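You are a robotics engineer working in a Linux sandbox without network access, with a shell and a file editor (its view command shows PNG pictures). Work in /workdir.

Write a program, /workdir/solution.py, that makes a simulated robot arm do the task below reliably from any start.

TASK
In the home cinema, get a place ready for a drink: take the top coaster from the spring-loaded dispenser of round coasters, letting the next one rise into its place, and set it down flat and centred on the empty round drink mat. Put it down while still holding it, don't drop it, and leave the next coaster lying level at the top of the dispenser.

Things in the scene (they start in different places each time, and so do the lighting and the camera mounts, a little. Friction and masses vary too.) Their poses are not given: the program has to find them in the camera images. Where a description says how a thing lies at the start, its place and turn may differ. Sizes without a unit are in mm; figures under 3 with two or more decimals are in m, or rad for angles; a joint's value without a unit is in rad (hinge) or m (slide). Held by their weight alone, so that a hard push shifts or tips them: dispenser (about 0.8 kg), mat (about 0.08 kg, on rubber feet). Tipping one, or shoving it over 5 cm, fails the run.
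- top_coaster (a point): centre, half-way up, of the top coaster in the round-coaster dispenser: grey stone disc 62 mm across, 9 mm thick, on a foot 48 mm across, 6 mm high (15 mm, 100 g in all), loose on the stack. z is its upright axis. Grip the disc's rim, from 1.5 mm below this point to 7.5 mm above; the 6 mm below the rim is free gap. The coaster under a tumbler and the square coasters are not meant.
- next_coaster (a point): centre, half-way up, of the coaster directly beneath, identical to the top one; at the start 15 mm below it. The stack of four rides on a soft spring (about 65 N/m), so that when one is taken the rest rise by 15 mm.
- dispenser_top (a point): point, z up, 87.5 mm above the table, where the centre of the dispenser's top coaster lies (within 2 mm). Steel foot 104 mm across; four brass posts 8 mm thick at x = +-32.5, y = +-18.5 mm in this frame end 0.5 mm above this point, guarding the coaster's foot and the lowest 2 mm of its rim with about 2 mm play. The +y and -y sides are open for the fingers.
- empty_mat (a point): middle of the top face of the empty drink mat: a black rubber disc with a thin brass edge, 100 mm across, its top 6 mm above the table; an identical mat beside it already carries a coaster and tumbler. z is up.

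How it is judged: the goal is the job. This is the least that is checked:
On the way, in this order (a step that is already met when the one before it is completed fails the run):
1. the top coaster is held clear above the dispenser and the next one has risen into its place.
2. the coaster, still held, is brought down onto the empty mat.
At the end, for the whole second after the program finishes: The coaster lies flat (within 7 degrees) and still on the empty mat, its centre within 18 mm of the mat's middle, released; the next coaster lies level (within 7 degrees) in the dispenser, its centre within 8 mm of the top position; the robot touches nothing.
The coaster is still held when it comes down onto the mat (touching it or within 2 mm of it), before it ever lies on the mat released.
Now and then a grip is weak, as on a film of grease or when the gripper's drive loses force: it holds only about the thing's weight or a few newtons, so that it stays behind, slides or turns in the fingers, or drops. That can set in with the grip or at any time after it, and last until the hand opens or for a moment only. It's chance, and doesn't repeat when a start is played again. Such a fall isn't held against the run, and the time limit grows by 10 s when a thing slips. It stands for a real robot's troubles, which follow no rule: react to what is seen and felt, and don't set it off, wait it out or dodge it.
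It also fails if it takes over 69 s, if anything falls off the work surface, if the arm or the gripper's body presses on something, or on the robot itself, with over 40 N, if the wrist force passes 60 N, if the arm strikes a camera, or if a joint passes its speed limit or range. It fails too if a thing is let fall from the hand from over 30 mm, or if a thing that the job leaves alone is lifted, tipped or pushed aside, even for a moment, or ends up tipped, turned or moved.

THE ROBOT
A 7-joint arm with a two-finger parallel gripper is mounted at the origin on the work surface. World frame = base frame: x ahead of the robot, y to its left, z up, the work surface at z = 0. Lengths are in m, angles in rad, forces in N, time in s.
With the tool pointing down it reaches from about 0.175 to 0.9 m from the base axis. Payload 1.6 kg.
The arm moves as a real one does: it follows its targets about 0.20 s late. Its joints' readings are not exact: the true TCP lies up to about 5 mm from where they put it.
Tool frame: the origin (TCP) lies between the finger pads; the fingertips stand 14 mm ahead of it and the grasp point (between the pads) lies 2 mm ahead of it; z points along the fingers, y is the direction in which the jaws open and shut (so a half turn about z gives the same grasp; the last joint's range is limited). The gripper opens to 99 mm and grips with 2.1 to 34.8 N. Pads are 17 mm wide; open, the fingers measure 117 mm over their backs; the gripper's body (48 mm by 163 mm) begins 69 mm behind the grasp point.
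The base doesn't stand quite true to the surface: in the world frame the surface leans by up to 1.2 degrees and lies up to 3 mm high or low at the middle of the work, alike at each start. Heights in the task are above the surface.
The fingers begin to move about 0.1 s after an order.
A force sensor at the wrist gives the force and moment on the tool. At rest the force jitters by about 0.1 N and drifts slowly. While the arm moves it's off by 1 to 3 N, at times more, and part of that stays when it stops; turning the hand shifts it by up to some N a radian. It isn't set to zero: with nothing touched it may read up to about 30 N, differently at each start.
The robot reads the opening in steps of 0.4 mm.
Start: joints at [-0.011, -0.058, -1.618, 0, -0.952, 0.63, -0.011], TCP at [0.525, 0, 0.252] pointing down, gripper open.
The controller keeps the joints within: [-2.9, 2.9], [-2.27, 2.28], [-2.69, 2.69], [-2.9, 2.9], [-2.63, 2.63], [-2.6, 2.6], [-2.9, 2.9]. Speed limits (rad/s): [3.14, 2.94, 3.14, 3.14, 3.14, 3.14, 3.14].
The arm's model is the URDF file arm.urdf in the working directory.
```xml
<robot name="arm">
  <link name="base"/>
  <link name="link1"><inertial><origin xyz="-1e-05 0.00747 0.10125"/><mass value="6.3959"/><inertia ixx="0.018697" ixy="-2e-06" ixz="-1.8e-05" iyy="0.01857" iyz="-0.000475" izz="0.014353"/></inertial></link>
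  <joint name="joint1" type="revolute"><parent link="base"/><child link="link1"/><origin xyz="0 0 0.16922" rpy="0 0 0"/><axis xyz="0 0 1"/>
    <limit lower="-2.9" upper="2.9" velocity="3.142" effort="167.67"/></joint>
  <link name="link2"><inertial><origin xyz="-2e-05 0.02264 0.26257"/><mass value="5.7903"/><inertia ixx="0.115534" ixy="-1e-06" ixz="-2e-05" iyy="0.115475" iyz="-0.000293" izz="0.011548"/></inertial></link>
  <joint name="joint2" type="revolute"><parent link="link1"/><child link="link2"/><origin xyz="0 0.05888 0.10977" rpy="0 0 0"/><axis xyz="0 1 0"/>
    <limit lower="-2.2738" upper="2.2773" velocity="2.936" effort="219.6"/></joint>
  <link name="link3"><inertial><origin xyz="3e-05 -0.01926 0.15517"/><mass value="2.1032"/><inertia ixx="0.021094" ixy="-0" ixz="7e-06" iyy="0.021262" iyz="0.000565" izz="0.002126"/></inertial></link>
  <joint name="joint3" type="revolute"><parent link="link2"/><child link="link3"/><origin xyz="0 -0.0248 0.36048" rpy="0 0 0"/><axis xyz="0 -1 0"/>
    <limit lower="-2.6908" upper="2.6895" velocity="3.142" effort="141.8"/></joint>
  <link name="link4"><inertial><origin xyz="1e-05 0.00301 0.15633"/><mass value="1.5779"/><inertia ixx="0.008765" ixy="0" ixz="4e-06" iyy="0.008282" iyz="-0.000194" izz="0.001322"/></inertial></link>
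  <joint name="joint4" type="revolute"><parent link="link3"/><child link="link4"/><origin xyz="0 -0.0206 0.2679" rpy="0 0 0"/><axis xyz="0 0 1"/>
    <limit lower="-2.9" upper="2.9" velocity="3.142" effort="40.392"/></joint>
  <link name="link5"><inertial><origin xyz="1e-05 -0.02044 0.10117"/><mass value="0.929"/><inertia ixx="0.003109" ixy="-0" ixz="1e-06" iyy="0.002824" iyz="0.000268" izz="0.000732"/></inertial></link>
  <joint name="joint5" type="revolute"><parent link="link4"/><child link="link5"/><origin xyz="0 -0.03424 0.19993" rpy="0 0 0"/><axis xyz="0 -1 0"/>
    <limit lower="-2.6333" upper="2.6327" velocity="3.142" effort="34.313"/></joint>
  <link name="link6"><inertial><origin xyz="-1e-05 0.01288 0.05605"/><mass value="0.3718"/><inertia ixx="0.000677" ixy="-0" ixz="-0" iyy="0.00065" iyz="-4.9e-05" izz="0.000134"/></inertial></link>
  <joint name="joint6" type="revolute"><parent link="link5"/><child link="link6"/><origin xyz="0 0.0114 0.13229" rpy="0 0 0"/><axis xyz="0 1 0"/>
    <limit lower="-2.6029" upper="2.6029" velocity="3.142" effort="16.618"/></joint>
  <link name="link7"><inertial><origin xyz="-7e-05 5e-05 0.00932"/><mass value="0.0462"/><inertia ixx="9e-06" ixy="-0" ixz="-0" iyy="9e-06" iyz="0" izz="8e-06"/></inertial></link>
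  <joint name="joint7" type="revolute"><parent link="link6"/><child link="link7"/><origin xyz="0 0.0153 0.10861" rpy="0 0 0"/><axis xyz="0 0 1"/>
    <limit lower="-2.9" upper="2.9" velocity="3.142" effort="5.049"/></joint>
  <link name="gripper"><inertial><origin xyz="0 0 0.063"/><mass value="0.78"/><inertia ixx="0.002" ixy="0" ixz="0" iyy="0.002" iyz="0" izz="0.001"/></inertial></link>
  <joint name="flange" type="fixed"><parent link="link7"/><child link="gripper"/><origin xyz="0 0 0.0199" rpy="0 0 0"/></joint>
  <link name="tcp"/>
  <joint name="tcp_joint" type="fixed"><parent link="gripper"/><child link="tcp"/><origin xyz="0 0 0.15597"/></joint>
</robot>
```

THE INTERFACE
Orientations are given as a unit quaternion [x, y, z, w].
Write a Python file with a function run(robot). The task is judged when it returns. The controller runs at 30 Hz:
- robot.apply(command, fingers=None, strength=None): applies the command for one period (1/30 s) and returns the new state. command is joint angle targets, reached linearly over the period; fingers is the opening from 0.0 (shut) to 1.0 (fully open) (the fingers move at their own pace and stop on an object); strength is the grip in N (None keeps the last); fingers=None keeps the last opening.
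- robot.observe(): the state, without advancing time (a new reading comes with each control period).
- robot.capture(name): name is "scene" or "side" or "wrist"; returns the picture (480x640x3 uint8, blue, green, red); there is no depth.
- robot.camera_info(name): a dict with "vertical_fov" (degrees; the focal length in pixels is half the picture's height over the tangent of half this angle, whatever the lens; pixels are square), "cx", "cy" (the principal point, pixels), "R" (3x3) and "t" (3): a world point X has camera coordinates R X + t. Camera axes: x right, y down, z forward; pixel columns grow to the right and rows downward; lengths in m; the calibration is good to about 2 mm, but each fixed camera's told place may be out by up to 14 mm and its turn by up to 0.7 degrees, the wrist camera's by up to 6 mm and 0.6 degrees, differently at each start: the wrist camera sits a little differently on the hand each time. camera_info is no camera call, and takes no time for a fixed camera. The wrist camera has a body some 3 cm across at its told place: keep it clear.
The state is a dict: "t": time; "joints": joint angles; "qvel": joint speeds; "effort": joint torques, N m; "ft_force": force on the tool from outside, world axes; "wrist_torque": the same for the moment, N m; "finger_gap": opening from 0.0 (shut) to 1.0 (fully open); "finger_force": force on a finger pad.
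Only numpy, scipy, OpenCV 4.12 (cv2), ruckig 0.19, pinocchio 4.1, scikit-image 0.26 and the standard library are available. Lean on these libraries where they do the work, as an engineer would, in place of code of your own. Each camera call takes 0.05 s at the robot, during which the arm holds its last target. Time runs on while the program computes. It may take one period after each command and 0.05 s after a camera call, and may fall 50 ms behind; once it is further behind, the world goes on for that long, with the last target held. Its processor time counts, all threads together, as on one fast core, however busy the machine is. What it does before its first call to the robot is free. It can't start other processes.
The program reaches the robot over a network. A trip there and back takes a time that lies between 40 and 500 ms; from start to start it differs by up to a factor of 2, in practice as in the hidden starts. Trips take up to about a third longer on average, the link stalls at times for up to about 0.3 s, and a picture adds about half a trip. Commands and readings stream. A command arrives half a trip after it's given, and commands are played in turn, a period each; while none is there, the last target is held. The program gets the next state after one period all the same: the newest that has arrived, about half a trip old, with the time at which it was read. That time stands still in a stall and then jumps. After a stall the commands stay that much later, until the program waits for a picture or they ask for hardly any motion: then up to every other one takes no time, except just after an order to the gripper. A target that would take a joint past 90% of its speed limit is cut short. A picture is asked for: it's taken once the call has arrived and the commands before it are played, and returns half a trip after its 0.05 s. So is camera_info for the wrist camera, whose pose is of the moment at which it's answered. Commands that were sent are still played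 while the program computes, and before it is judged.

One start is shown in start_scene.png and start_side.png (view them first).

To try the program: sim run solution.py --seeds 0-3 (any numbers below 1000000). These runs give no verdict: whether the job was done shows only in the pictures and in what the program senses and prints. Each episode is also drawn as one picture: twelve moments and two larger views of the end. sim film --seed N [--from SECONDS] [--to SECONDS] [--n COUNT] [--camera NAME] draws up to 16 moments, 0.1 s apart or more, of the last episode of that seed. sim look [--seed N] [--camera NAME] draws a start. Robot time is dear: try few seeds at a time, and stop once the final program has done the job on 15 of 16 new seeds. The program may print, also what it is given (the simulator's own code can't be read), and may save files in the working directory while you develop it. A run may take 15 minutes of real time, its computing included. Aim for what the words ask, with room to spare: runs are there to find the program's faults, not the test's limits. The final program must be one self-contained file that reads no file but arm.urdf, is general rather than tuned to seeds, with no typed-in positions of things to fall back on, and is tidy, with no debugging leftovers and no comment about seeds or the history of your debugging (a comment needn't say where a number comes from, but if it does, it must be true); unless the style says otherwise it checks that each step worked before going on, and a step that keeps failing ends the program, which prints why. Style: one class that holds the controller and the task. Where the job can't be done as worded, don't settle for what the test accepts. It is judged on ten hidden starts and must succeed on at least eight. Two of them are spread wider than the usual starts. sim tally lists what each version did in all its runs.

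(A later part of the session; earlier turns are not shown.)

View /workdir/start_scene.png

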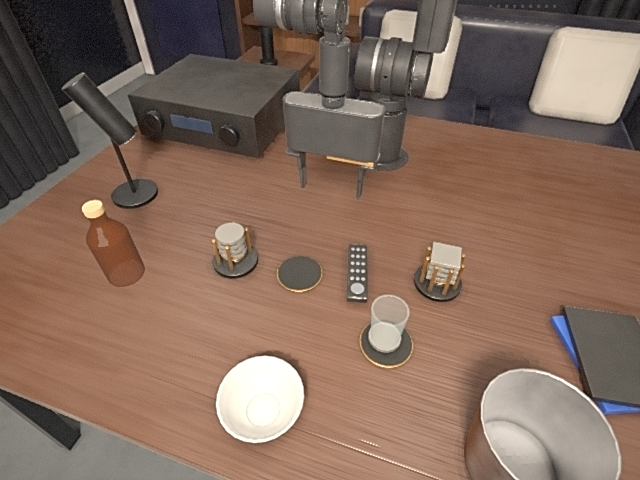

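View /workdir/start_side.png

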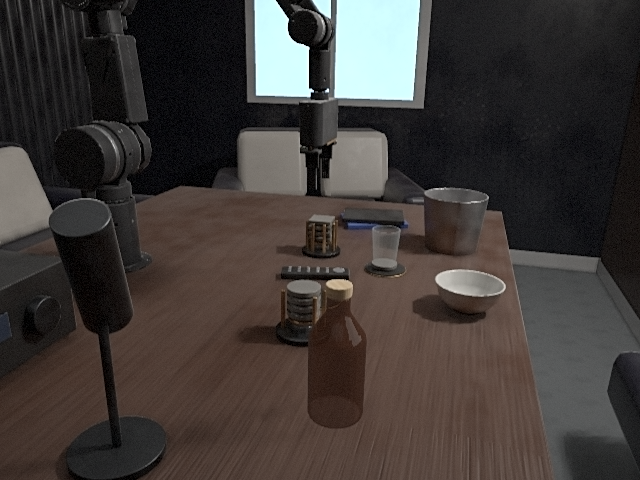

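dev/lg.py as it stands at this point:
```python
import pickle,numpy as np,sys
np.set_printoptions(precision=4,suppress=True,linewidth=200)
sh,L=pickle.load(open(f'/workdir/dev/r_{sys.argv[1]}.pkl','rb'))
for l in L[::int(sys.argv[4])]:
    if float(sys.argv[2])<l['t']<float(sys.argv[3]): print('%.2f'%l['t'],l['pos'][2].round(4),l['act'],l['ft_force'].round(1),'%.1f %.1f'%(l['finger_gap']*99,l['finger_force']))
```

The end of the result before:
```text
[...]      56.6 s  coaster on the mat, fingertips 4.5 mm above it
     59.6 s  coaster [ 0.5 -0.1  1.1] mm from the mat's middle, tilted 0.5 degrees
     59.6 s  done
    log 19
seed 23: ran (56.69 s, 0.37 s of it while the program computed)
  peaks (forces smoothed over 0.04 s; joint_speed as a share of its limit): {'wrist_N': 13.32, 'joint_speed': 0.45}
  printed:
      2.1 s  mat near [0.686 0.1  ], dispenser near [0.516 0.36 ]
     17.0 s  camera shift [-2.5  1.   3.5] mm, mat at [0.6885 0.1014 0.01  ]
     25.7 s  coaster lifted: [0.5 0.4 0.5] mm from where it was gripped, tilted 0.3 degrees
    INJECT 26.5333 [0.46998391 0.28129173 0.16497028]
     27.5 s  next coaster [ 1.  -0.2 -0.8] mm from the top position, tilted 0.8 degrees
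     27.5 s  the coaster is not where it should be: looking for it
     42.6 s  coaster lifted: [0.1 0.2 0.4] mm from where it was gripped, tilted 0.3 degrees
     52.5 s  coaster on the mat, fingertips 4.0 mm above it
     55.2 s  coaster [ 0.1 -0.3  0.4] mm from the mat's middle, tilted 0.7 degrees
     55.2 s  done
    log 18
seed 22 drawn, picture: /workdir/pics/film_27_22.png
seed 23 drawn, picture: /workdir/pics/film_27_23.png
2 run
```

View /workdir/pics/film_27_22.png

```bash
cd /workdir; cat solution.py; python3 dev/lg.py 19 30 46 15
```

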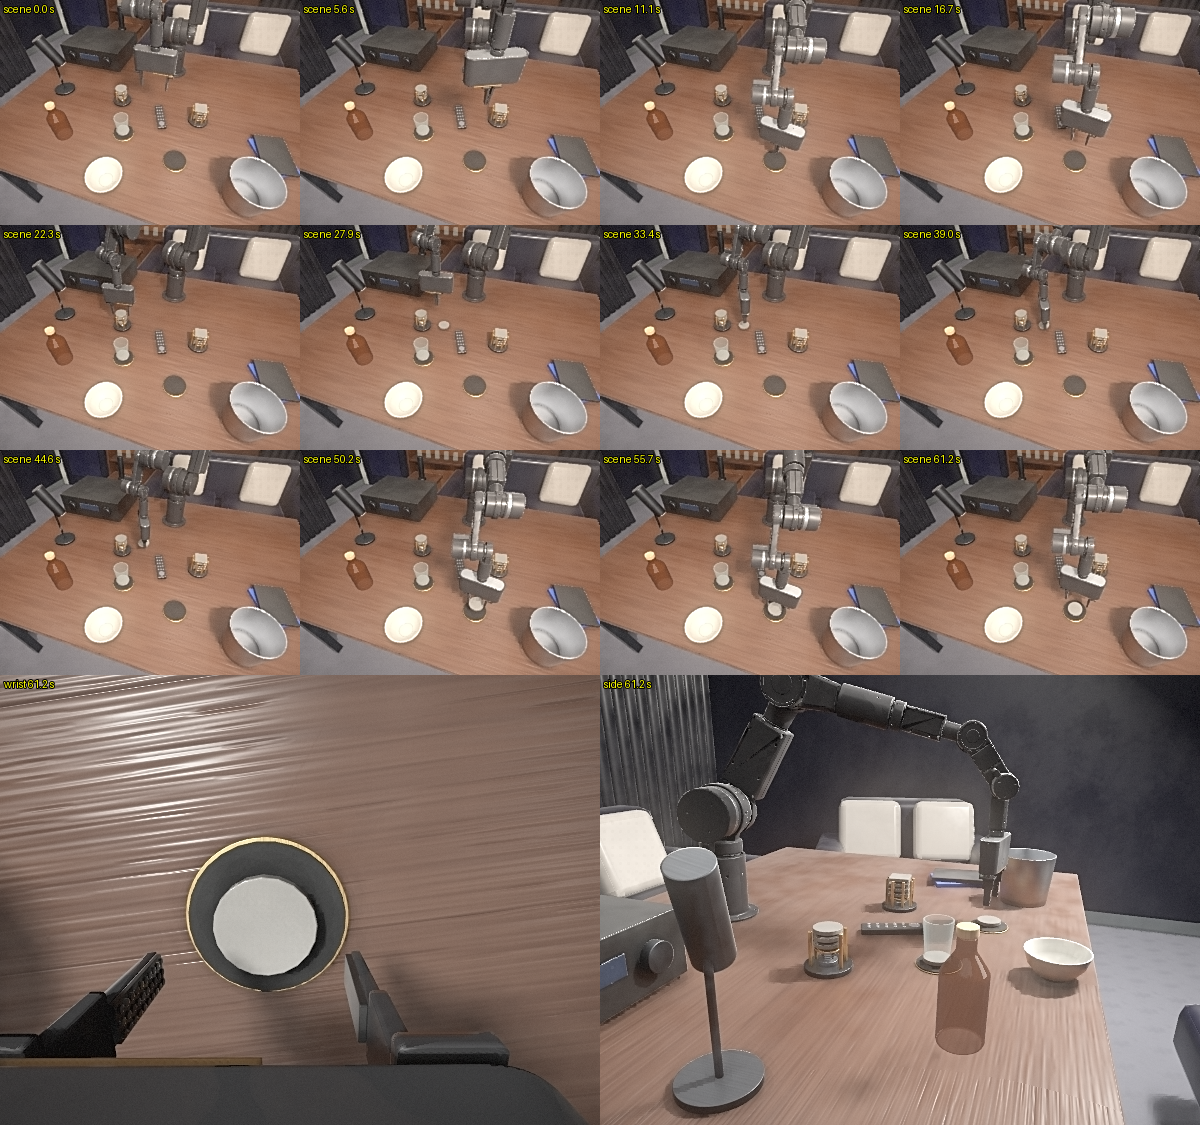

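```text
"""Take the top round coaster from its dispenser and set it down on the empty drink mat.

Everything is found with the wrist camera, as circles of known size. The camera's seat on
the hand is calibrated on the empty mat: sideways from two views a quarter turn apart, in
height by touching the mat with the fingertips. The hand always points straight down, so
its pose is a position and a yaw (the direction of the side that carries the camera).
"""
from types import SimpleNamespace

import cv2
import numpy as np
import pinocchio as pin
import ruckig
from scipy.ndimage import gaussian_filter1d
from scipy.optimize import least_squares
from skimage.feature import peak_local_max

PERIOD = 1 / 30
UP = np.array([0.0, 0.0, 1.0])

# Sizes of the things; heights are those of their top faces above the table.
MAT_RADIUS, MAT_TOP = 0.0498, 0.006
COASTER_RADIUS, COASTER_HEIGHT, FOOT_RADIUS = 0.0308, 0.015, 0.024
STACK_TOP = 0.095
POSTS = np.array([[x, y, -0.007] for x in (-0.0325, 0.0325) for y in (-0.0185, 0.0185)])
TALL_RADIUS = 0.046              # covers a tumbler or a dispenser

# The hand.
TIP = 0.014                      # fingertips ahead of the TCP
FULL_GAP, OPEN_GAP = 0.099, 0.082
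BODY_HALF_SIZE = (0.024, 0.082)
GRIP_FORCE = 25.0
GRIP_DEPTH = 0.011               # fingertips below the coaster's top face: in the free gap

# Motion. Limits are speed, acceleration and jerk along each axis.
FAST, CARRY, SLOW = (0.40, 0.9, 4.0), (0.25, 0.5, 2.5), (0.06, 0.25, 1.5)
TURN = (1.4, 3.5, 15.0)
TRAVEL_Z = 0.165                 # TCP height at which the hand clears tumbler and dispensers
LIFT = 0.06
OVERVIEW_Z = 0.38
SURVEY_POSES = [(0.56, 0.0, 0.47), (0.50, 0.22, 0.44), (0.50, -0.22, 0.44), (0.68, 0.0, 0.42)]
TOUCH_FORCE = 3.0
MAX_LEAD = 0.0025                # how far the target may run ahead of a feeling hand

MAP_CELL = 0.002
RAYS = 90
MAX_TRIES = 4
LAST_RETRY, SLIP_ALLOWANCE = 56.0, 10.0      # s


class CoasterServer:
    """The arm's controller, its vision and the task. A failed step raises RuntimeError."""

    def __init__(self, robot):
        self.robot = robot
        self.model = pin.buildModelFromUrdf("arm.urdf")
        self.data = self.model.createData()
        self.tcp = self.model.getFrameId("tcp")
        cells = np.mgrid[0.15:0.95:MAP_CELL, -0.6:0.6:MAP_CELL]
        self.map = np.stack([*cells, np.zeros_like(cells[0])], axis=-1)

        self.state = robot.observe()
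        self.joints = np.array(self.state["joints"])
        self.posture = self.joints.copy()
        tool = self.tool_pose(self.joints)
        self.position = tool[:3, 3].copy()
        self.yaw = np.arctan2(-tool[1, 0], -tool[0, 0])
        self.gap = 0.0
        self.last_held = self.position

        info = robot.camera_info("wrist")
        self.focal = 240 / np.tan(np.radians(info["vertical_fov"]) / 2)
        self.principal = np.array([info["cx"], info["cy"]])
        told = pin.SE3(np.array(info["R"]), np.array(info["t"])).inverse().homogeneous
        self.mount = np.linalg.inv(tool) @ told

        self.mat = None              # middle of the empty mat's top face
        self.mat_yaw = None          # yaw at which the hand has room over the mat
        self.stack = None            # middle of the top face of the dispenser's top coaster
        self.stack_yaw = None        # yaw at which the fingers pass between the posts
        self.lifted_before = False   # once it has been moved, the coaster may lie askew
        self.used_mats = []          # places of mats that carry something
        self.tall = []               # places of things that the hand's body could hit

    # ------------------------------------------------------------------ motion

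    @staticmethod
    def turn(yaw):
        return pin.rpy.rpyToMatrix(0.0, 0.0, yaw)

    @staticmethod
    def bearing(point):
        return np.arctan2(point[1], point[0])

    @staticmethod
    def apart(a, b):
        """Distance across the table."""
        return np.hypot(a[0] - b[0], a[1] - b[1])

    def tool_pose(self, joints):
        pin.framesForwardKinematics(self.model, self.data, np.asarray(joints))
        return self.data.oMf[self.tcp].homogeneous.copy()

    def measured_position(self):
        return self.tool_pose(self.state["joints"])[:3, 3]

    def solve_joints(self, position, yaw):
        """Damped least squares from the last target, drawn towards the start posture."""
        rotation = pin.rpy.rpyToMatrix(0.0, np.pi, yaw)
        joints = self.joints.copy()
        travel = min(np.linalg.norm(position - self.position), 0.01)
        pull = 3 * travel * (self.posture - joints) * [0, 1, 1, 1, 1, 1, 0]
        for _ in range(3):
            tool = self.tool_pose(joints)
            error = np.r_[position - tool[:3, 3], pin.log3(rotation @ tool[:3, :3].T)]
            jac = pin.computeFrameJacobian(self.model, self.data, joints, self.tcp,
                                           pin.LOCAL_WORLD_ALIGNED)
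            damped = jac @ jac.T + 1e-5 * np.eye(6)
            joints += pull + jac.T @ np.linalg.solve(damped, error - jac @ pull)
            pull = np.zeros(7)
        if np.abs(error).max() > 0.002 or np.any(np.abs(joints) > self.model.upperPositionLimit - 0.05):
            raise RuntimeError(f"the arm cannot reach {position.round(3)}")
        return joints

    def step(self):
        self.state = self.robot.apply(self.joints, fingers=self.gap / FULL_GAP, strength=GRIP_FORCE)
        if self.holding():
            self.last_held = self.measured_position()

    def step_to(self, position, yaw):
        """One period towards a nearby pose, or more if a joint would otherwise be too fast."""
        start, goal = self.joints, self.solve_joints(position, yaw)
        self.position, self.yaw = position, yaw
        count = int(np.max(np.abs(goal - start) / (0.75 * self.model.velocityLimit * PERIOD))) + 1
        for self.joints in np.linspace(start, goal, count + 1)[1:]:
            self.step()

    def wait(self, seconds):
        for _ in range(round(seconds / PERIOD)):
            self.step()

    def settle(self):
        """Wait until the readings, which come late, show the arm at its target."""
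        for _ in range(45):
            self.step()
            if np.linalg.norm(self.measured_position() - self.position) < 0.0005:
                return

    def move(self, position, yaw=None, limits=FAST):
        """Move the TCP along a straight line."""
        plan = ruckig.InputParameter(4)
        plan.current_position = [*self.position, self.yaw]
        plan.target_position = [*position, self.yaw if yaw is None else yaw]
        plan.max_velocity, plan.max_acceleration, plan.max_jerk = (
            [along] * 3 + [about] for along, about in zip(limits, TURN))
        plan.synchronization = ruckig.Synchronization.Phase
        path = ruckig.Trajectory(4)
        ruckig.Ruckig(4).calculate(plan, path)
        for time in np.arange(0, path.duration, PERIOD) + PERIOD:
            pose = path.at_time(min(time, path.duration))[0]
            self.step_to(np.array(pose[:3]), pose[3])

    def move_to_height(self, z, limits=FAST):
        self.move([*self.position[:2], z], limits=limits)

    def travel(self, position, yaw, limits=FAST):
        """Go to a pose, crossing the table no lower than the travel height."""
        if self.apart(position, self.position) > 0.02:
            if self.position[2] < TRAVEL_Z - 0.005:
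                self.move_to_height(TRAVEL_Z, limits)
            self.move([*position[:2], max(position[2], TRAVEL_Z)], yaw, limits)
        self.move(position, yaw, limits)

    def mean_force(self):
        readings = []
        for _ in range(5):
            self.step()
            readings.append(self.state["ft_force"][2])
        return np.mean(readings)

    def feel_down(self, floor, speed, gentle_below=-np.inf):
        """Creep down until the hand meets something (True) or the TCP is at floor (False)."""
        self.settle()
        zero = self.mean_force()
        deadline = self.state["t"] + 10.0
        while self.state["t"] < deadline:
            actual = self.measured_position()[2]
            if self.state["ft_force"][2] - zero > TOUCH_FORCE:
                self.wait(0.3)
                force = self.mean_force()
                if force - zero > TOUCH_FORCE + 1.0:
                    self.move_to_height(self.measured_position()[2], SLOW)
                    return True
                zero = force
            elif actual < floor + 0.0005:
                return False
            else:
                advance = speed * PERIOD * (0.4 if self.position[2] < gentle_below else 1.0)
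                z = max(self.position[2] - advance, actual - MAX_LEAD, floor)
                self.step_to(np.r_[self.position[:2], z], self.yaw)
        raise RuntimeError("the hand does not come down")

    def holding(self):
        """Whether the jaws, told to shut, are held apart by a coaster."""
        return self.gap == 0.0 and self.state["finger_gap"] * FULL_GAP > COASTER_RADIUS

    def open_hand(self):
        self.gap = OPEN_GAP
        for _ in range(60):
            self.step()
            if self.state["finger_gap"] * FULL_GAP > OPEN_GAP - 0.004:
                return
        raise RuntimeError("the hand does not open")

    def close_hand(self):
        """Close gently on a coaster; True if it is then gripped firmly."""
        for self.gap in np.linspace(self.gap, 2 * COASTER_RADIUS - 0.004, 14):
            self.step()
        self.gap = 0.0
        firm = 0
        for _ in range(54):
            self.step()
            firm = firm + 1 if self.holding() and self.state["finger_force"] > 0.6 * GRIP_FORCE else 0
            if firm >= 12:
                return True
        return False

    # ------------------------------------------------------------------ vision

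    def look(self):
        """A wrist picture taken at rest, with the poses of tool and camera."""
        self.wait(0.35)
        image = self.robot.capture("wrist").astype(np.float32)
        self.step()
        tool = self.tool_pose(self.state["joints"])
        return SimpleNamespace(image=image, tool=tool, camera=tool @ self.mount)

    def project(self, view, points):
        local = (points - view.camera[:3, 3]) @ view.camera[:3, :3]
        return self.focal * local[..., :2] / np.maximum(local[..., 2:], 0.01) + self.principal

    def colours(self, view, points):
        """The picture's colours at a two-dimensional array of world points."""
        pixels = self.project(view, points).astype(np.float32)
        return cv2.remap(view.image, pixels, None, cv2.INTER_LINEAR, borderMode=cv2.BORDER_REPLICATE)

    @staticmethod
    def disc_frame(lean):
        return pin.exp3(np.array([lean[0], lean[1], 0.0]))

    def rings(self, centre, radii, lean=(0.0, 0.0)):
        """Points on concentric circles, indexed by direction and radius."""
        angles = np.linspace(0, 2 * np.pi, RAYS, endpoint=False)
        spokes = np.c_[np.cos(angles), np.sin(angles)] @ self.disc_frame(lean)[:, :2].T
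        return centre + spokes[:, None] * np.asarray(radii)[:, None]

    def circle_candidates(self, view, z, radius, dark):
        """Centres of dark or bright discs of this radius at this height, the likeliest first."""
        shade = np.log(self.colours(view, self.map + z * UP)[..., 2 if dark else 1] + 10)
        shade = cv2.GaussianBlur(shade, (0, 0), 0.6)
        slope = np.array([cv2.Sobel(shade, -1, 0, 1), cv2.Sobel(shade, -1, 1, 0)]) / 8
        slope /= np.hypot(*slope) + 0.02
        reach = int(radius / MAP_CELL) + 3
        offsets = np.mgrid[-reach:reach + 1, -reach:reach + 1]
        distance = np.hypot(*offsets) + 1e-9
        ring = np.exp(-0.5 * ((distance - radius / MAP_CELL) / 0.8) ** 2)
        kernels = offsets / distance * ring / ring.sum() * (1 if dark else -1)
        score = sum(cv2.filter2D(s, -1, k) for s, k in zip(slope, kernels))
        peaks = peak_local_max(score, min_distance=10, threshold_abs=0.3, num_peaks=5)
        return [self.map[i, j] + z * UP for i, j in peaks]

    def edge_rays(self, view, pose, radius, band, dark):
        """Lines of sight to the innermost clear edge on each spoke, within band of a circle."""
        points = self.rings(pose[:3], np.linspace(radius - band, radius + band, 61), pose[3:])
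        pixel = np.linalg.norm(pose[:3] - view.camera[:3, 3]) / self.focal
        spacing = 2 * band / 60 / pixel
        slope = gaussian_filter1d(self.colours(view, points), 0.7 / spacing, axis=1, order=1,
                                  mode="nearest") / spacing
        strength = slope[..., 2] if dark else np.linalg.norm(slope, axis=-1)
        inner = strength[:, 1:-1]
        edges = (inner >= strength[:, :-2]) & (inner > strength[:, 2:])
        edges &= inner > np.maximum(4, 0.35 * strength.max(axis=1, keepdims=True))
        return points[np.arange(RAYS), edges.argmax(axis=1) + 1][edges.any(axis=1)] - view.camera[:3, 3]

    def fit_circle(self, view, guess, radius, dark, lean=None):
        """Fit a disc's pose to its edge; it is taken as level unless a first lean is given.

        The result's support is the share of the rim that was found in the picture.
        """
        eye = view.camera[:3, 3]
        pixel = np.linalg.norm(guess - eye) / self.focal
        lean_weight = 1000.0 if lean is None else 2.0
        pose = np.r_[guess, (0.0, 0.0) if lean is None else lean]

        def misfit(pose, rays):
            normal = self.disc_frame(pose[3:])[:, 2]
            hits = eye + rays * ((pose[:3] - eye) @ normal / (rays @ normal))[:, None]
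            off_rim = (np.linalg.norm(hits - pose[:3], axis=1) - radius) / pixel
            return np.r_[off_rim, lean_weight * pose[3:]]

        for band, scale in ((0.009 if lean is None else 0.005, 1.5), (0.003, 0.7), (2.5 * pixel, 0.5)):
            rays = self.edge_rays(view, pose, radius, band, dark)
            if len(rays) < RAYS / 4:
                return SimpleNamespace(centre=guess, tilt=0.0, support=0.0, view=view)
            fit = least_squares(misfit, pose, args=(rays,), loss="cauchy", f_scale=scale,
                                x_scale="jac", ftol=1e-4, max_nfev=15)
            pose = fit.x
        return SimpleNamespace(centre=pose[:3], tilt=np.degrees(np.hypot(*pose[3:])), view=view,
                               support=np.sum(np.abs(fit.fun[:-2]) < 1.0) / RAYS)

    def face(self, view, centre, radius):
        """Brightness of a disc's face, and whether it is of one plain grey."""
        colours = self.colours(view, self.rings(centre, np.linspace(0.1, 0.8, 8) * radius))
        blue, green, red = np.median(colours, axis=(0, 1))
        low, high = np.percentile(colours[..., 1], [10, 90])
        return green, high - low < 0.3 * green + 10 and abs(red - blue) < 0.2 * green

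    def find_posts(self, view, centre):
        """The yaw of the dispenser's posts round a coaster, or None if it has no such posts."""
        yaws = np.radians(np.arange(-90, 90, 2)) + self.bearing(centre)
< truncated lines 321-389 >
...def support(fit):
            return fit.support

        disc = self.fit_circle(view, guess, radius, dark)
        if disc.support < 0.7:
            starts = [start for start in self.circle_candidates(view, guess[2], radius, dark)
                      if np.linalg.norm(start - guess) < 0.03]
            disc = max([disc, *(self.fit_circle(view, start, radius, dark) for start in starts)], key=support)
        if may_lean:
            level = disc
            start = level.centre if level.support > 0.5 else guess
            disc = self.fit_circle(view, start, radius, dark, lean=(0.0, 0.0))
            for axis in (view.tool[:2, 1], -view.tool[:2, 1], view.tool[:2, 0], -view.tool[:2, 0]):
                if disc.support < 0.7:
                    disc = max(disc, self.fit_circle(view, start, radius, dark, lean=0.35 * axis), key=support)
            if disc.tilt < 3 and level.support > disc.support - 0.1:
                disc.centre = level.centre       # steadier, with fewer unknowns
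        return disc

    def measure(self, guess, radius, dark, may_lean=False):
        """Measure a disc close up, with a second picture if need be; None if it is not there."""
        for _ in range(2):
            disc = self.best_fit(self.look(), guess, radius, dark, may_lean)
            if disc.support >= 0.55 and abs(disc.centre[2] - guess[2]) < 0.022:
                return disc
        return None

    def loose_coaster(self, view, near):
        """The coaster on the table or the empty mat that lies nearest to a point, or None."""
        def seen(guess, radius, support):
            disc = self.fit_circle(view, guess, radius, dark=False)
            return disc.support > support and abs(disc.centre[2] - COASTER_HEIGHT) < 0.04

        upturned = False
        guesses = self.circle_candidates(view, COASTER_HEIGHT, COASTER_RADIUS, dark=False)
        for guess in sorted(guesses, key=lambda place: self.apart(place, near)):
            if any(self.apart(guess, mat) < MAT_RADIUS < self.apart(self.mat, mat) for mat in self.used_mats):
                continue
            brightness, plain = self.face(view, guess, FOOT_RADIUS)
            around = np.median(self.colours(view, self.rings(guess, [1.3 * COASTER_RADIUS]))[..., 0])
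            if not plain or around > 0.8 * brightness:
                continue
            if seen(guess, FOOT_RADIUS, 0.75):
                upturned = True
            elif seen(guess, COASTER_RADIUS, 0.6):
                return guess
        if upturned:
            raise RuntimeError("the coaster slipped and lies upside down, and cannot be turned over")
        return None

    # ------------------------------------------------------------------ task

    def report(self, text):
        print(f"{self.state['t']:5.1f} s  {text}")

    def survey(self):
        for position in SURVEY_POSES:
            self.move(position, 0.0)
            self.scan(self.look())
            if self.mat is not None and self.stack is not None:
                self.report(f"mat near {self.mat[:2].round(3)}, dispenser near {self.stack[:2].round(3)}")
                return
        raise RuntimeError("found no " + ("empty mat" if self.mat is None else "round dispenser"))

    def calibrate_on_mat(self):
        """Correct the camera's place on the hand, and with it the place of the mat."""
        view = self.overview(self.mat)
        self.scan(view)
        self.mat_yaw = self.roomiest_yaw(view, self.mat)
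        quarter = np.copysign(np.pi / 2, self.bearing(self.mat) - self.mat_yaw)
        above = self.mat + 0.10 * UP
        rows, seen = [], []
        for yaw in (self.mat_yaw + quarter, self.mat_yaw):
            self.travel(above, yaw)
            disc = self.measure(self.mat, MAT_RADIUS, dark=True)
            if disc is None:
                raise RuntimeError("the mat is not seen from close up")
            rows.append(np.c_[np.eye(2), -disc.view.tool[:2, :2]])
            seen.append(disc.centre)
        middle, shift = np.split(np.linalg.solve(np.vstack(rows), np.ravel(np.array(seen)[:, :2])), 2)

        self.move([*middle, seen[-1][2] + TIP + 0.010])
        disc = self.measure(seen[-1], MAT_RADIUS, dark=True)
        seen_z = seen[-1][2] if disc is None else disc.centre[2]
        if not self.feel_down(seen_z + TIP - 0.012, 0.005):
            raise RuntimeError("the fingertips did not meet the mat")
        self.mat = np.r_[middle, self.position[2] - TIP]
        shift = np.r_[shift, seen_z - self.mat[2]]
        if np.linalg.norm(shift) > 0.016:
            raise RuntimeError(f"implausible camera shift {shift.round(4)}")
        self.mount[:3, 3] += shift
        self.move_to_height(TRAVEL_Z)
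        self.report(f"camera shift {(1000 * shift).round(1)} mm, mat at {self.mat.round(4)}")

    def sight_coaster(self, guess, yaw, in_stack):
        """Bring the open hand just above a coaster; returns its top face's middle and the yaw."""
        self.gap = OPEN_GAP
        for height in (0.055, 0.025, 0.025):
            self.travel(guess + (TIP + height) * UP, yaw)
            disc = self.measure(guess, COASTER_RADIUS, dark=False, may_lean=self.lifted_before)
            if disc is None:
                raise RuntimeError("the coaster is not seen from close up")
            posts = self.find_posts(disc.view, disc.centre) if in_stack else None
            if posts is not None:
                yaw += (posts - yaw + np.pi / 2) % np.pi - np.pi / 2
            error, guess = np.linalg.norm(disc.centre - guess), disc.centre
            if height < 0.05 and error < 0.003:
                return guess, yaw
        raise RuntimeError("the views of the coaster do not agree")

    def coaster_in_hand(self, expected):
        """The held coaster, with its place in the tool frame; None if the hand is empty."""
        view = self.look()
        if not self.holding():
            return None
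        guess = (view.tool @ [*expected, 1])[:3]
        disc = self.best_fit(view, guess, COASTER_RADIUS, dark=False, may_lean=True)
        if disc.support < 0.5:
            self.report("the coaster is felt in the hand but not seen clearly")
            disc.centre, disc.tilt = guess, 90.0
        disc.offset = (np.linalg.inv(view.tool) @ [*disc.centre, 1])[:3]
        return disc

    def pick(self, guess, yaw, in_stack):
        """Grip a coaster by its rim and lift it; returns it as seen in the hand, or None."""
        top, yaw = self.sight_coaster(guess, yaw, in_stack)
        grip = top + (TIP - GRIP_DEPTH) * UP
        if in_stack:
            if not self.lifted_before:
                self.stack, self.stack_yaw = top, yaw
            self.move(top + (TIP + 0.008) * UP, yaw, SLOW)
            self.move(grip, yaw, SLOW)
            self.settle()
        else:
            self.move(grip + 0.022 * UP, yaw, SLOW)
            if self.feel_down(grip[2], 0.008):
                self.move_to_height(self.position[2] + 0.001, SLOW)
        expected = np.array([0.0, 0.0, self.position[2] - top[2]])
        for _ in range(MAX_TRIES):
            if self.close_hand():
                break
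            self.report("the grip is not firm: gripping again")
            self.open_hand()
        else:
            raise RuntimeError("no firm grip on the coaster")
        self.lifted_before = True
        self.move_to_height(grip[2] + LIFT, SLOW)
        held = self.coaster_in_hand(expected)
        if held is not None:
            self.report(f"coaster lifted: {(1000 * (held.offset - expected)).round(1)} mm from where "
                        f"it was gripped, tilted {held.tilt:.1f} degrees")
        return held

    def check_next_coaster(self):
        """Step aside to see past the held coaster: the next one must lie level at the top."""
        ahead, aside = self.turn(self.yaw).T[:2]
        aside = aside * np.copysign(1.0, aside @ (self.mat - self.stack))
        above = np.r_[self.stack[:2], TRAVEL_Z]
        for offset in (0.09 * aside - 0.015 * ahead, -0.09 * ahead):
            self.move(above + offset, limits=CARRY)
            disc = self.measure(self.stack, COASTER_RADIUS, dark=False, may_lean=True)
            if disc is not None and np.linalg.norm(disc.centre - self.stack) < 0.008 and disc.tilt < 7:
                self.report(f"next coaster {(1000 * (disc.centre - self.stack)).round(1)} mm from "
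                            f"the top position, tilted {disc.tilt:.1f} degrees")
                return
            if not self.holding():
                return
        raise RuntimeError("the next coaster does not lie level at the top of the dispenser")

    def route_to_mat(self):
        """Waypoints to above the mat, bent aside if the straight way passes over a tall thing."""
        start, end = self.position, np.r_[self.mat[:2], TRAVEL_Z]
        normal = np.cross(UP, end - start) / max(np.linalg.norm(end - start), 1e-6)
        others = np.array([place[:2] for place in [*self.tall, self.stack]
                           if min(self.apart(place, start), self.apart(place, end)) > 0.065]).reshape(-1, 2)

        def cost(bend):
            via = (start + end) / 2 + bend * normal
            path = np.r_[np.linspace(start, via, 20), np.linspace(via, end, 20)][:, None, :2]
            room = np.linalg.norm(path - others, axis=-1).min(initial=np.inf)
            return 10 * max(TALL_RADIUS + COASTER_RADIUS - room, 0) + abs(bend)

        bend = min(np.arange(-4, 5) * 0.03, key=cost)
        return [(start + end) / 2 + bend * normal, end] if bend else [end]

    def place(self, held):
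        """Carry the coaster to the mat and let go once it rests there; False if it is lost."""
        hover = self.mat + (TIP + 0.045) * UP
        for position in (*self.route_to_mat(), hover):
            if not self.holding():
                return False
            self.travel(position, self.mat_yaw, CARRY)
        held = self.coaster_in_hand(held.offset)
        if held is None:
            return False
        goal = self.mat + COASTER_HEIGHT * UP - (held.centre - held.view.tool[:3, 3])
        droop = COASTER_RADIUS * np.sin(np.radians(held.tilt))
        # From here down the fingers could land on the coaster, should it slip out.
        start = max(self.mat[2] + COASTER_HEIGHT + TIP + 0.002, goal[2] + droop + 0.004)
        self.move([*goal[:2], start], limits=SLOW)
        rests = self.feel_down(self.mat[2] + TIP - 0.003, 0.007, gentle_below=goal[2] + 0.0015)
        if not self.holding():
            return False
        if not rests:
            raise RuntimeError("the coaster did not meet the mat")
        self.report(f"coaster on the mat, fingertips {1000 * (self.position[2] - TIP - self.mat[2]):.1f} mm above it")
        self.open_hand()
        return True

    def check_placed(self):
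        """Lift the open hand away and see whether the coaster lies flat in the mat's middle."""
        self.move_to_height(self.position[2] + 0.02, SLOW)
        self.move_to_height(self.mat[2] + 0.08)
        disc = self.measure(self.mat + COASTER_HEIGHT * UP, COASTER_RADIUS, dark=False, may_lean=True)
        if disc is None:
            return False
        error = disc.centre - self.mat - COASTER_HEIGHT * UP
        self.report(f"coaster {(1000 * error).round(1)} mm from the mat's middle, tilted {disc.tilt:.1f} degrees")
        return np.linalg.norm(error[:2]) < 0.008 and abs(error[2]) < 0.004 and disc.tilt < 7

    def find_lost_coaster(self):
        """Where to grip a coaster that left the hand: place, yaw and whether it is in the stack."""
        lost_at = self.last_held
        self.move_to_height(max(self.position[2], TRAVEL_Z))
        self.gap = 0.0
        for point in (lost_at, self.mat, *SURVEY_POSES):
            view = self.overview(point)
            self.scan(view)
            place = self.loose_coaster(view, lost_at)
            if place is not None:
                return place, self.roomiest_yaw(view, place), False
            if self.apart(lost_at, self.stack) < COASTER_RADIUS:
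                return self.stack, self.stack_yaw, True
        raise RuntimeError("the coaster slipped and is not found again")

    def serve(self):
        self.survey()
        self.calibrate_on_mat()
        guess, yaw, in_stack = self.stack, self.stack_yaw, True
        for attempt in range(MAX_TRIES):
            held = self.pick(guess, yaw, in_stack)
            if held is not None and in_stack:
                self.check_next_coaster()
            if held is not None and self.place(held) and self.check_placed():
                return
            if self.state["t"] > LAST_RETRY + SLIP_ALLOWANCE * attempt:
                raise RuntimeError("the coaster is not in place and there is no time for another try")
            self.report("the coaster is not where it should be: looking for it")
            guess, yaw, in_stack = self.find_lost_coaster()
        raise RuntimeError("the coaster keeps slipping")


def run(robot):
    server = CoasterServer(robot)
    try:
        server.serve()
        server.report("done")
    except RuntimeError as reason:
        server.report(f"stopped: {reason}")
30.50 0.3793 [ 0.3568 -0.1273  0.3799] [ -2.6  -5.6 -10.2] 0.4 0.0
30.95 0.2774 [ 0.3568 -0.1273  0.3799] [ -3.3  -5.6 -10.4] 23.2 0.0
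31.51 0.1664 [ 0.3672 -0.115   0.2912] [-0.6 -6.7 -9.5] 82.0 0.0
31.99 0.1367 [ 0.3775 -0.0971  0.172 ] [ -2.6  -4.  -12. ] 82.0 0.0
32.51 0.084 [ 0.3806 -0.0962  0.1366] [-2.6 -2.8 -9.1] 82.0 0.0
33.53 0.0824 [ 0.3801 -0.096   0.0842] [ -2.7  -4.1 -10.5] 82.0 0.0
34.02 0.0565 [ 0.3803 -0.0961  0.0824] [-2.8 -4.2 -9.8] 82.0 0.0
35.04 0.0559 [ 0.378  -0.0963  0.0566] [ -2.6  -4.1 -10.3] 82.0 0.0
35.56 0.043 [ 0.3782 -0.0964  0.0558] [ -2.4  -4.  -10. ] 82.0 0.0
36.04 0.043 [ 0.3778 -0.0963  0.0433] [ -3.   -4.7 -10.1] 82.0 0.0
36.52 0.0406 [ 0.3782 -0.0964  0.0431] [ -2.8  -4.3 -10.1] 82.0 0.0
37.02 0.0385 [ 0.3781 -0.0963  0.0408] [-2.6 -4.  -9.8] 82.0 0.0
37.55 0.0365 [ 0.3781 -0.0963  0.0387] [ -2.7  -4.  -10. ] 82.0 0.0
38.05 0.0349 [ 0.3782 -0.0964  0.0368] [-2.5 -4.5 -9.8] 82.0 0.0
38.56 0.0326 [ 0.3783 -0.0964  0.0349] [-2.8 -4.4 -9.9] 82.0 0.0
39.03 0.0304 [ 0.3782 -0.0964  0.0328] [ -2.7  -4.1 -10.2] 82.0 0.0
39.56 0.0279 [ 0.3782 -0.0964  0.0304] [ -2.6  -4.  -10.4] 82.0 0.0
40.04 0.0257 [ 0.3781 -0.0964  0.028 ] [-2.9 -4.5 -9.9] 82.0 0.0
40.55 0.0237 [ 0.3781 -0.0964  0.0257] [ -2.6  -4.1 -10.3] 82.0 0.0
41.04 0.0218 [ 0.3782 -0.0964  0.0241] [ -2.5  -4.1 -10.2] 82.0 0.0
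41.54 0.021 [ 0.3782 -0.0964  0.0219] [ -2.6  -4.2 -10.2] 82.0 0.0
42.02 0.021 [ 0.3782 -0.0964  0.021 ] [ -2.8  -4.1 -10.2] 82.0 0.0
42.55 0.021 [ 0.3782 -0.0964  0.021 ] [ -2.7  -4.2 -10.1] 62.4 0.0
43.04 0.0212 [ 0.3782 -0.0964  0.021 ] [ -2.6  -4.  -10.1] 61.2 25.0
43.54 0.0448 [ 0.3782 -0.0964  0.021 ] [ -2.4  -4.3 -11.4] 61.2 25.0
44.06 0.0745 [ 0.3785 -0.0965  0.0437] [ -2.5  -3.8 -12.5] 61.2 25.0
44.55 0.081 [ 0.3784 -0.0964  0.0725] [ -2.4  -3.7 -11.1] 61.2 25.0
45.52 0.0918 [ 0.3782 -0.0963  0.081 ] [ -2.8  -4.1 -11.6] 61.2 25.0
```

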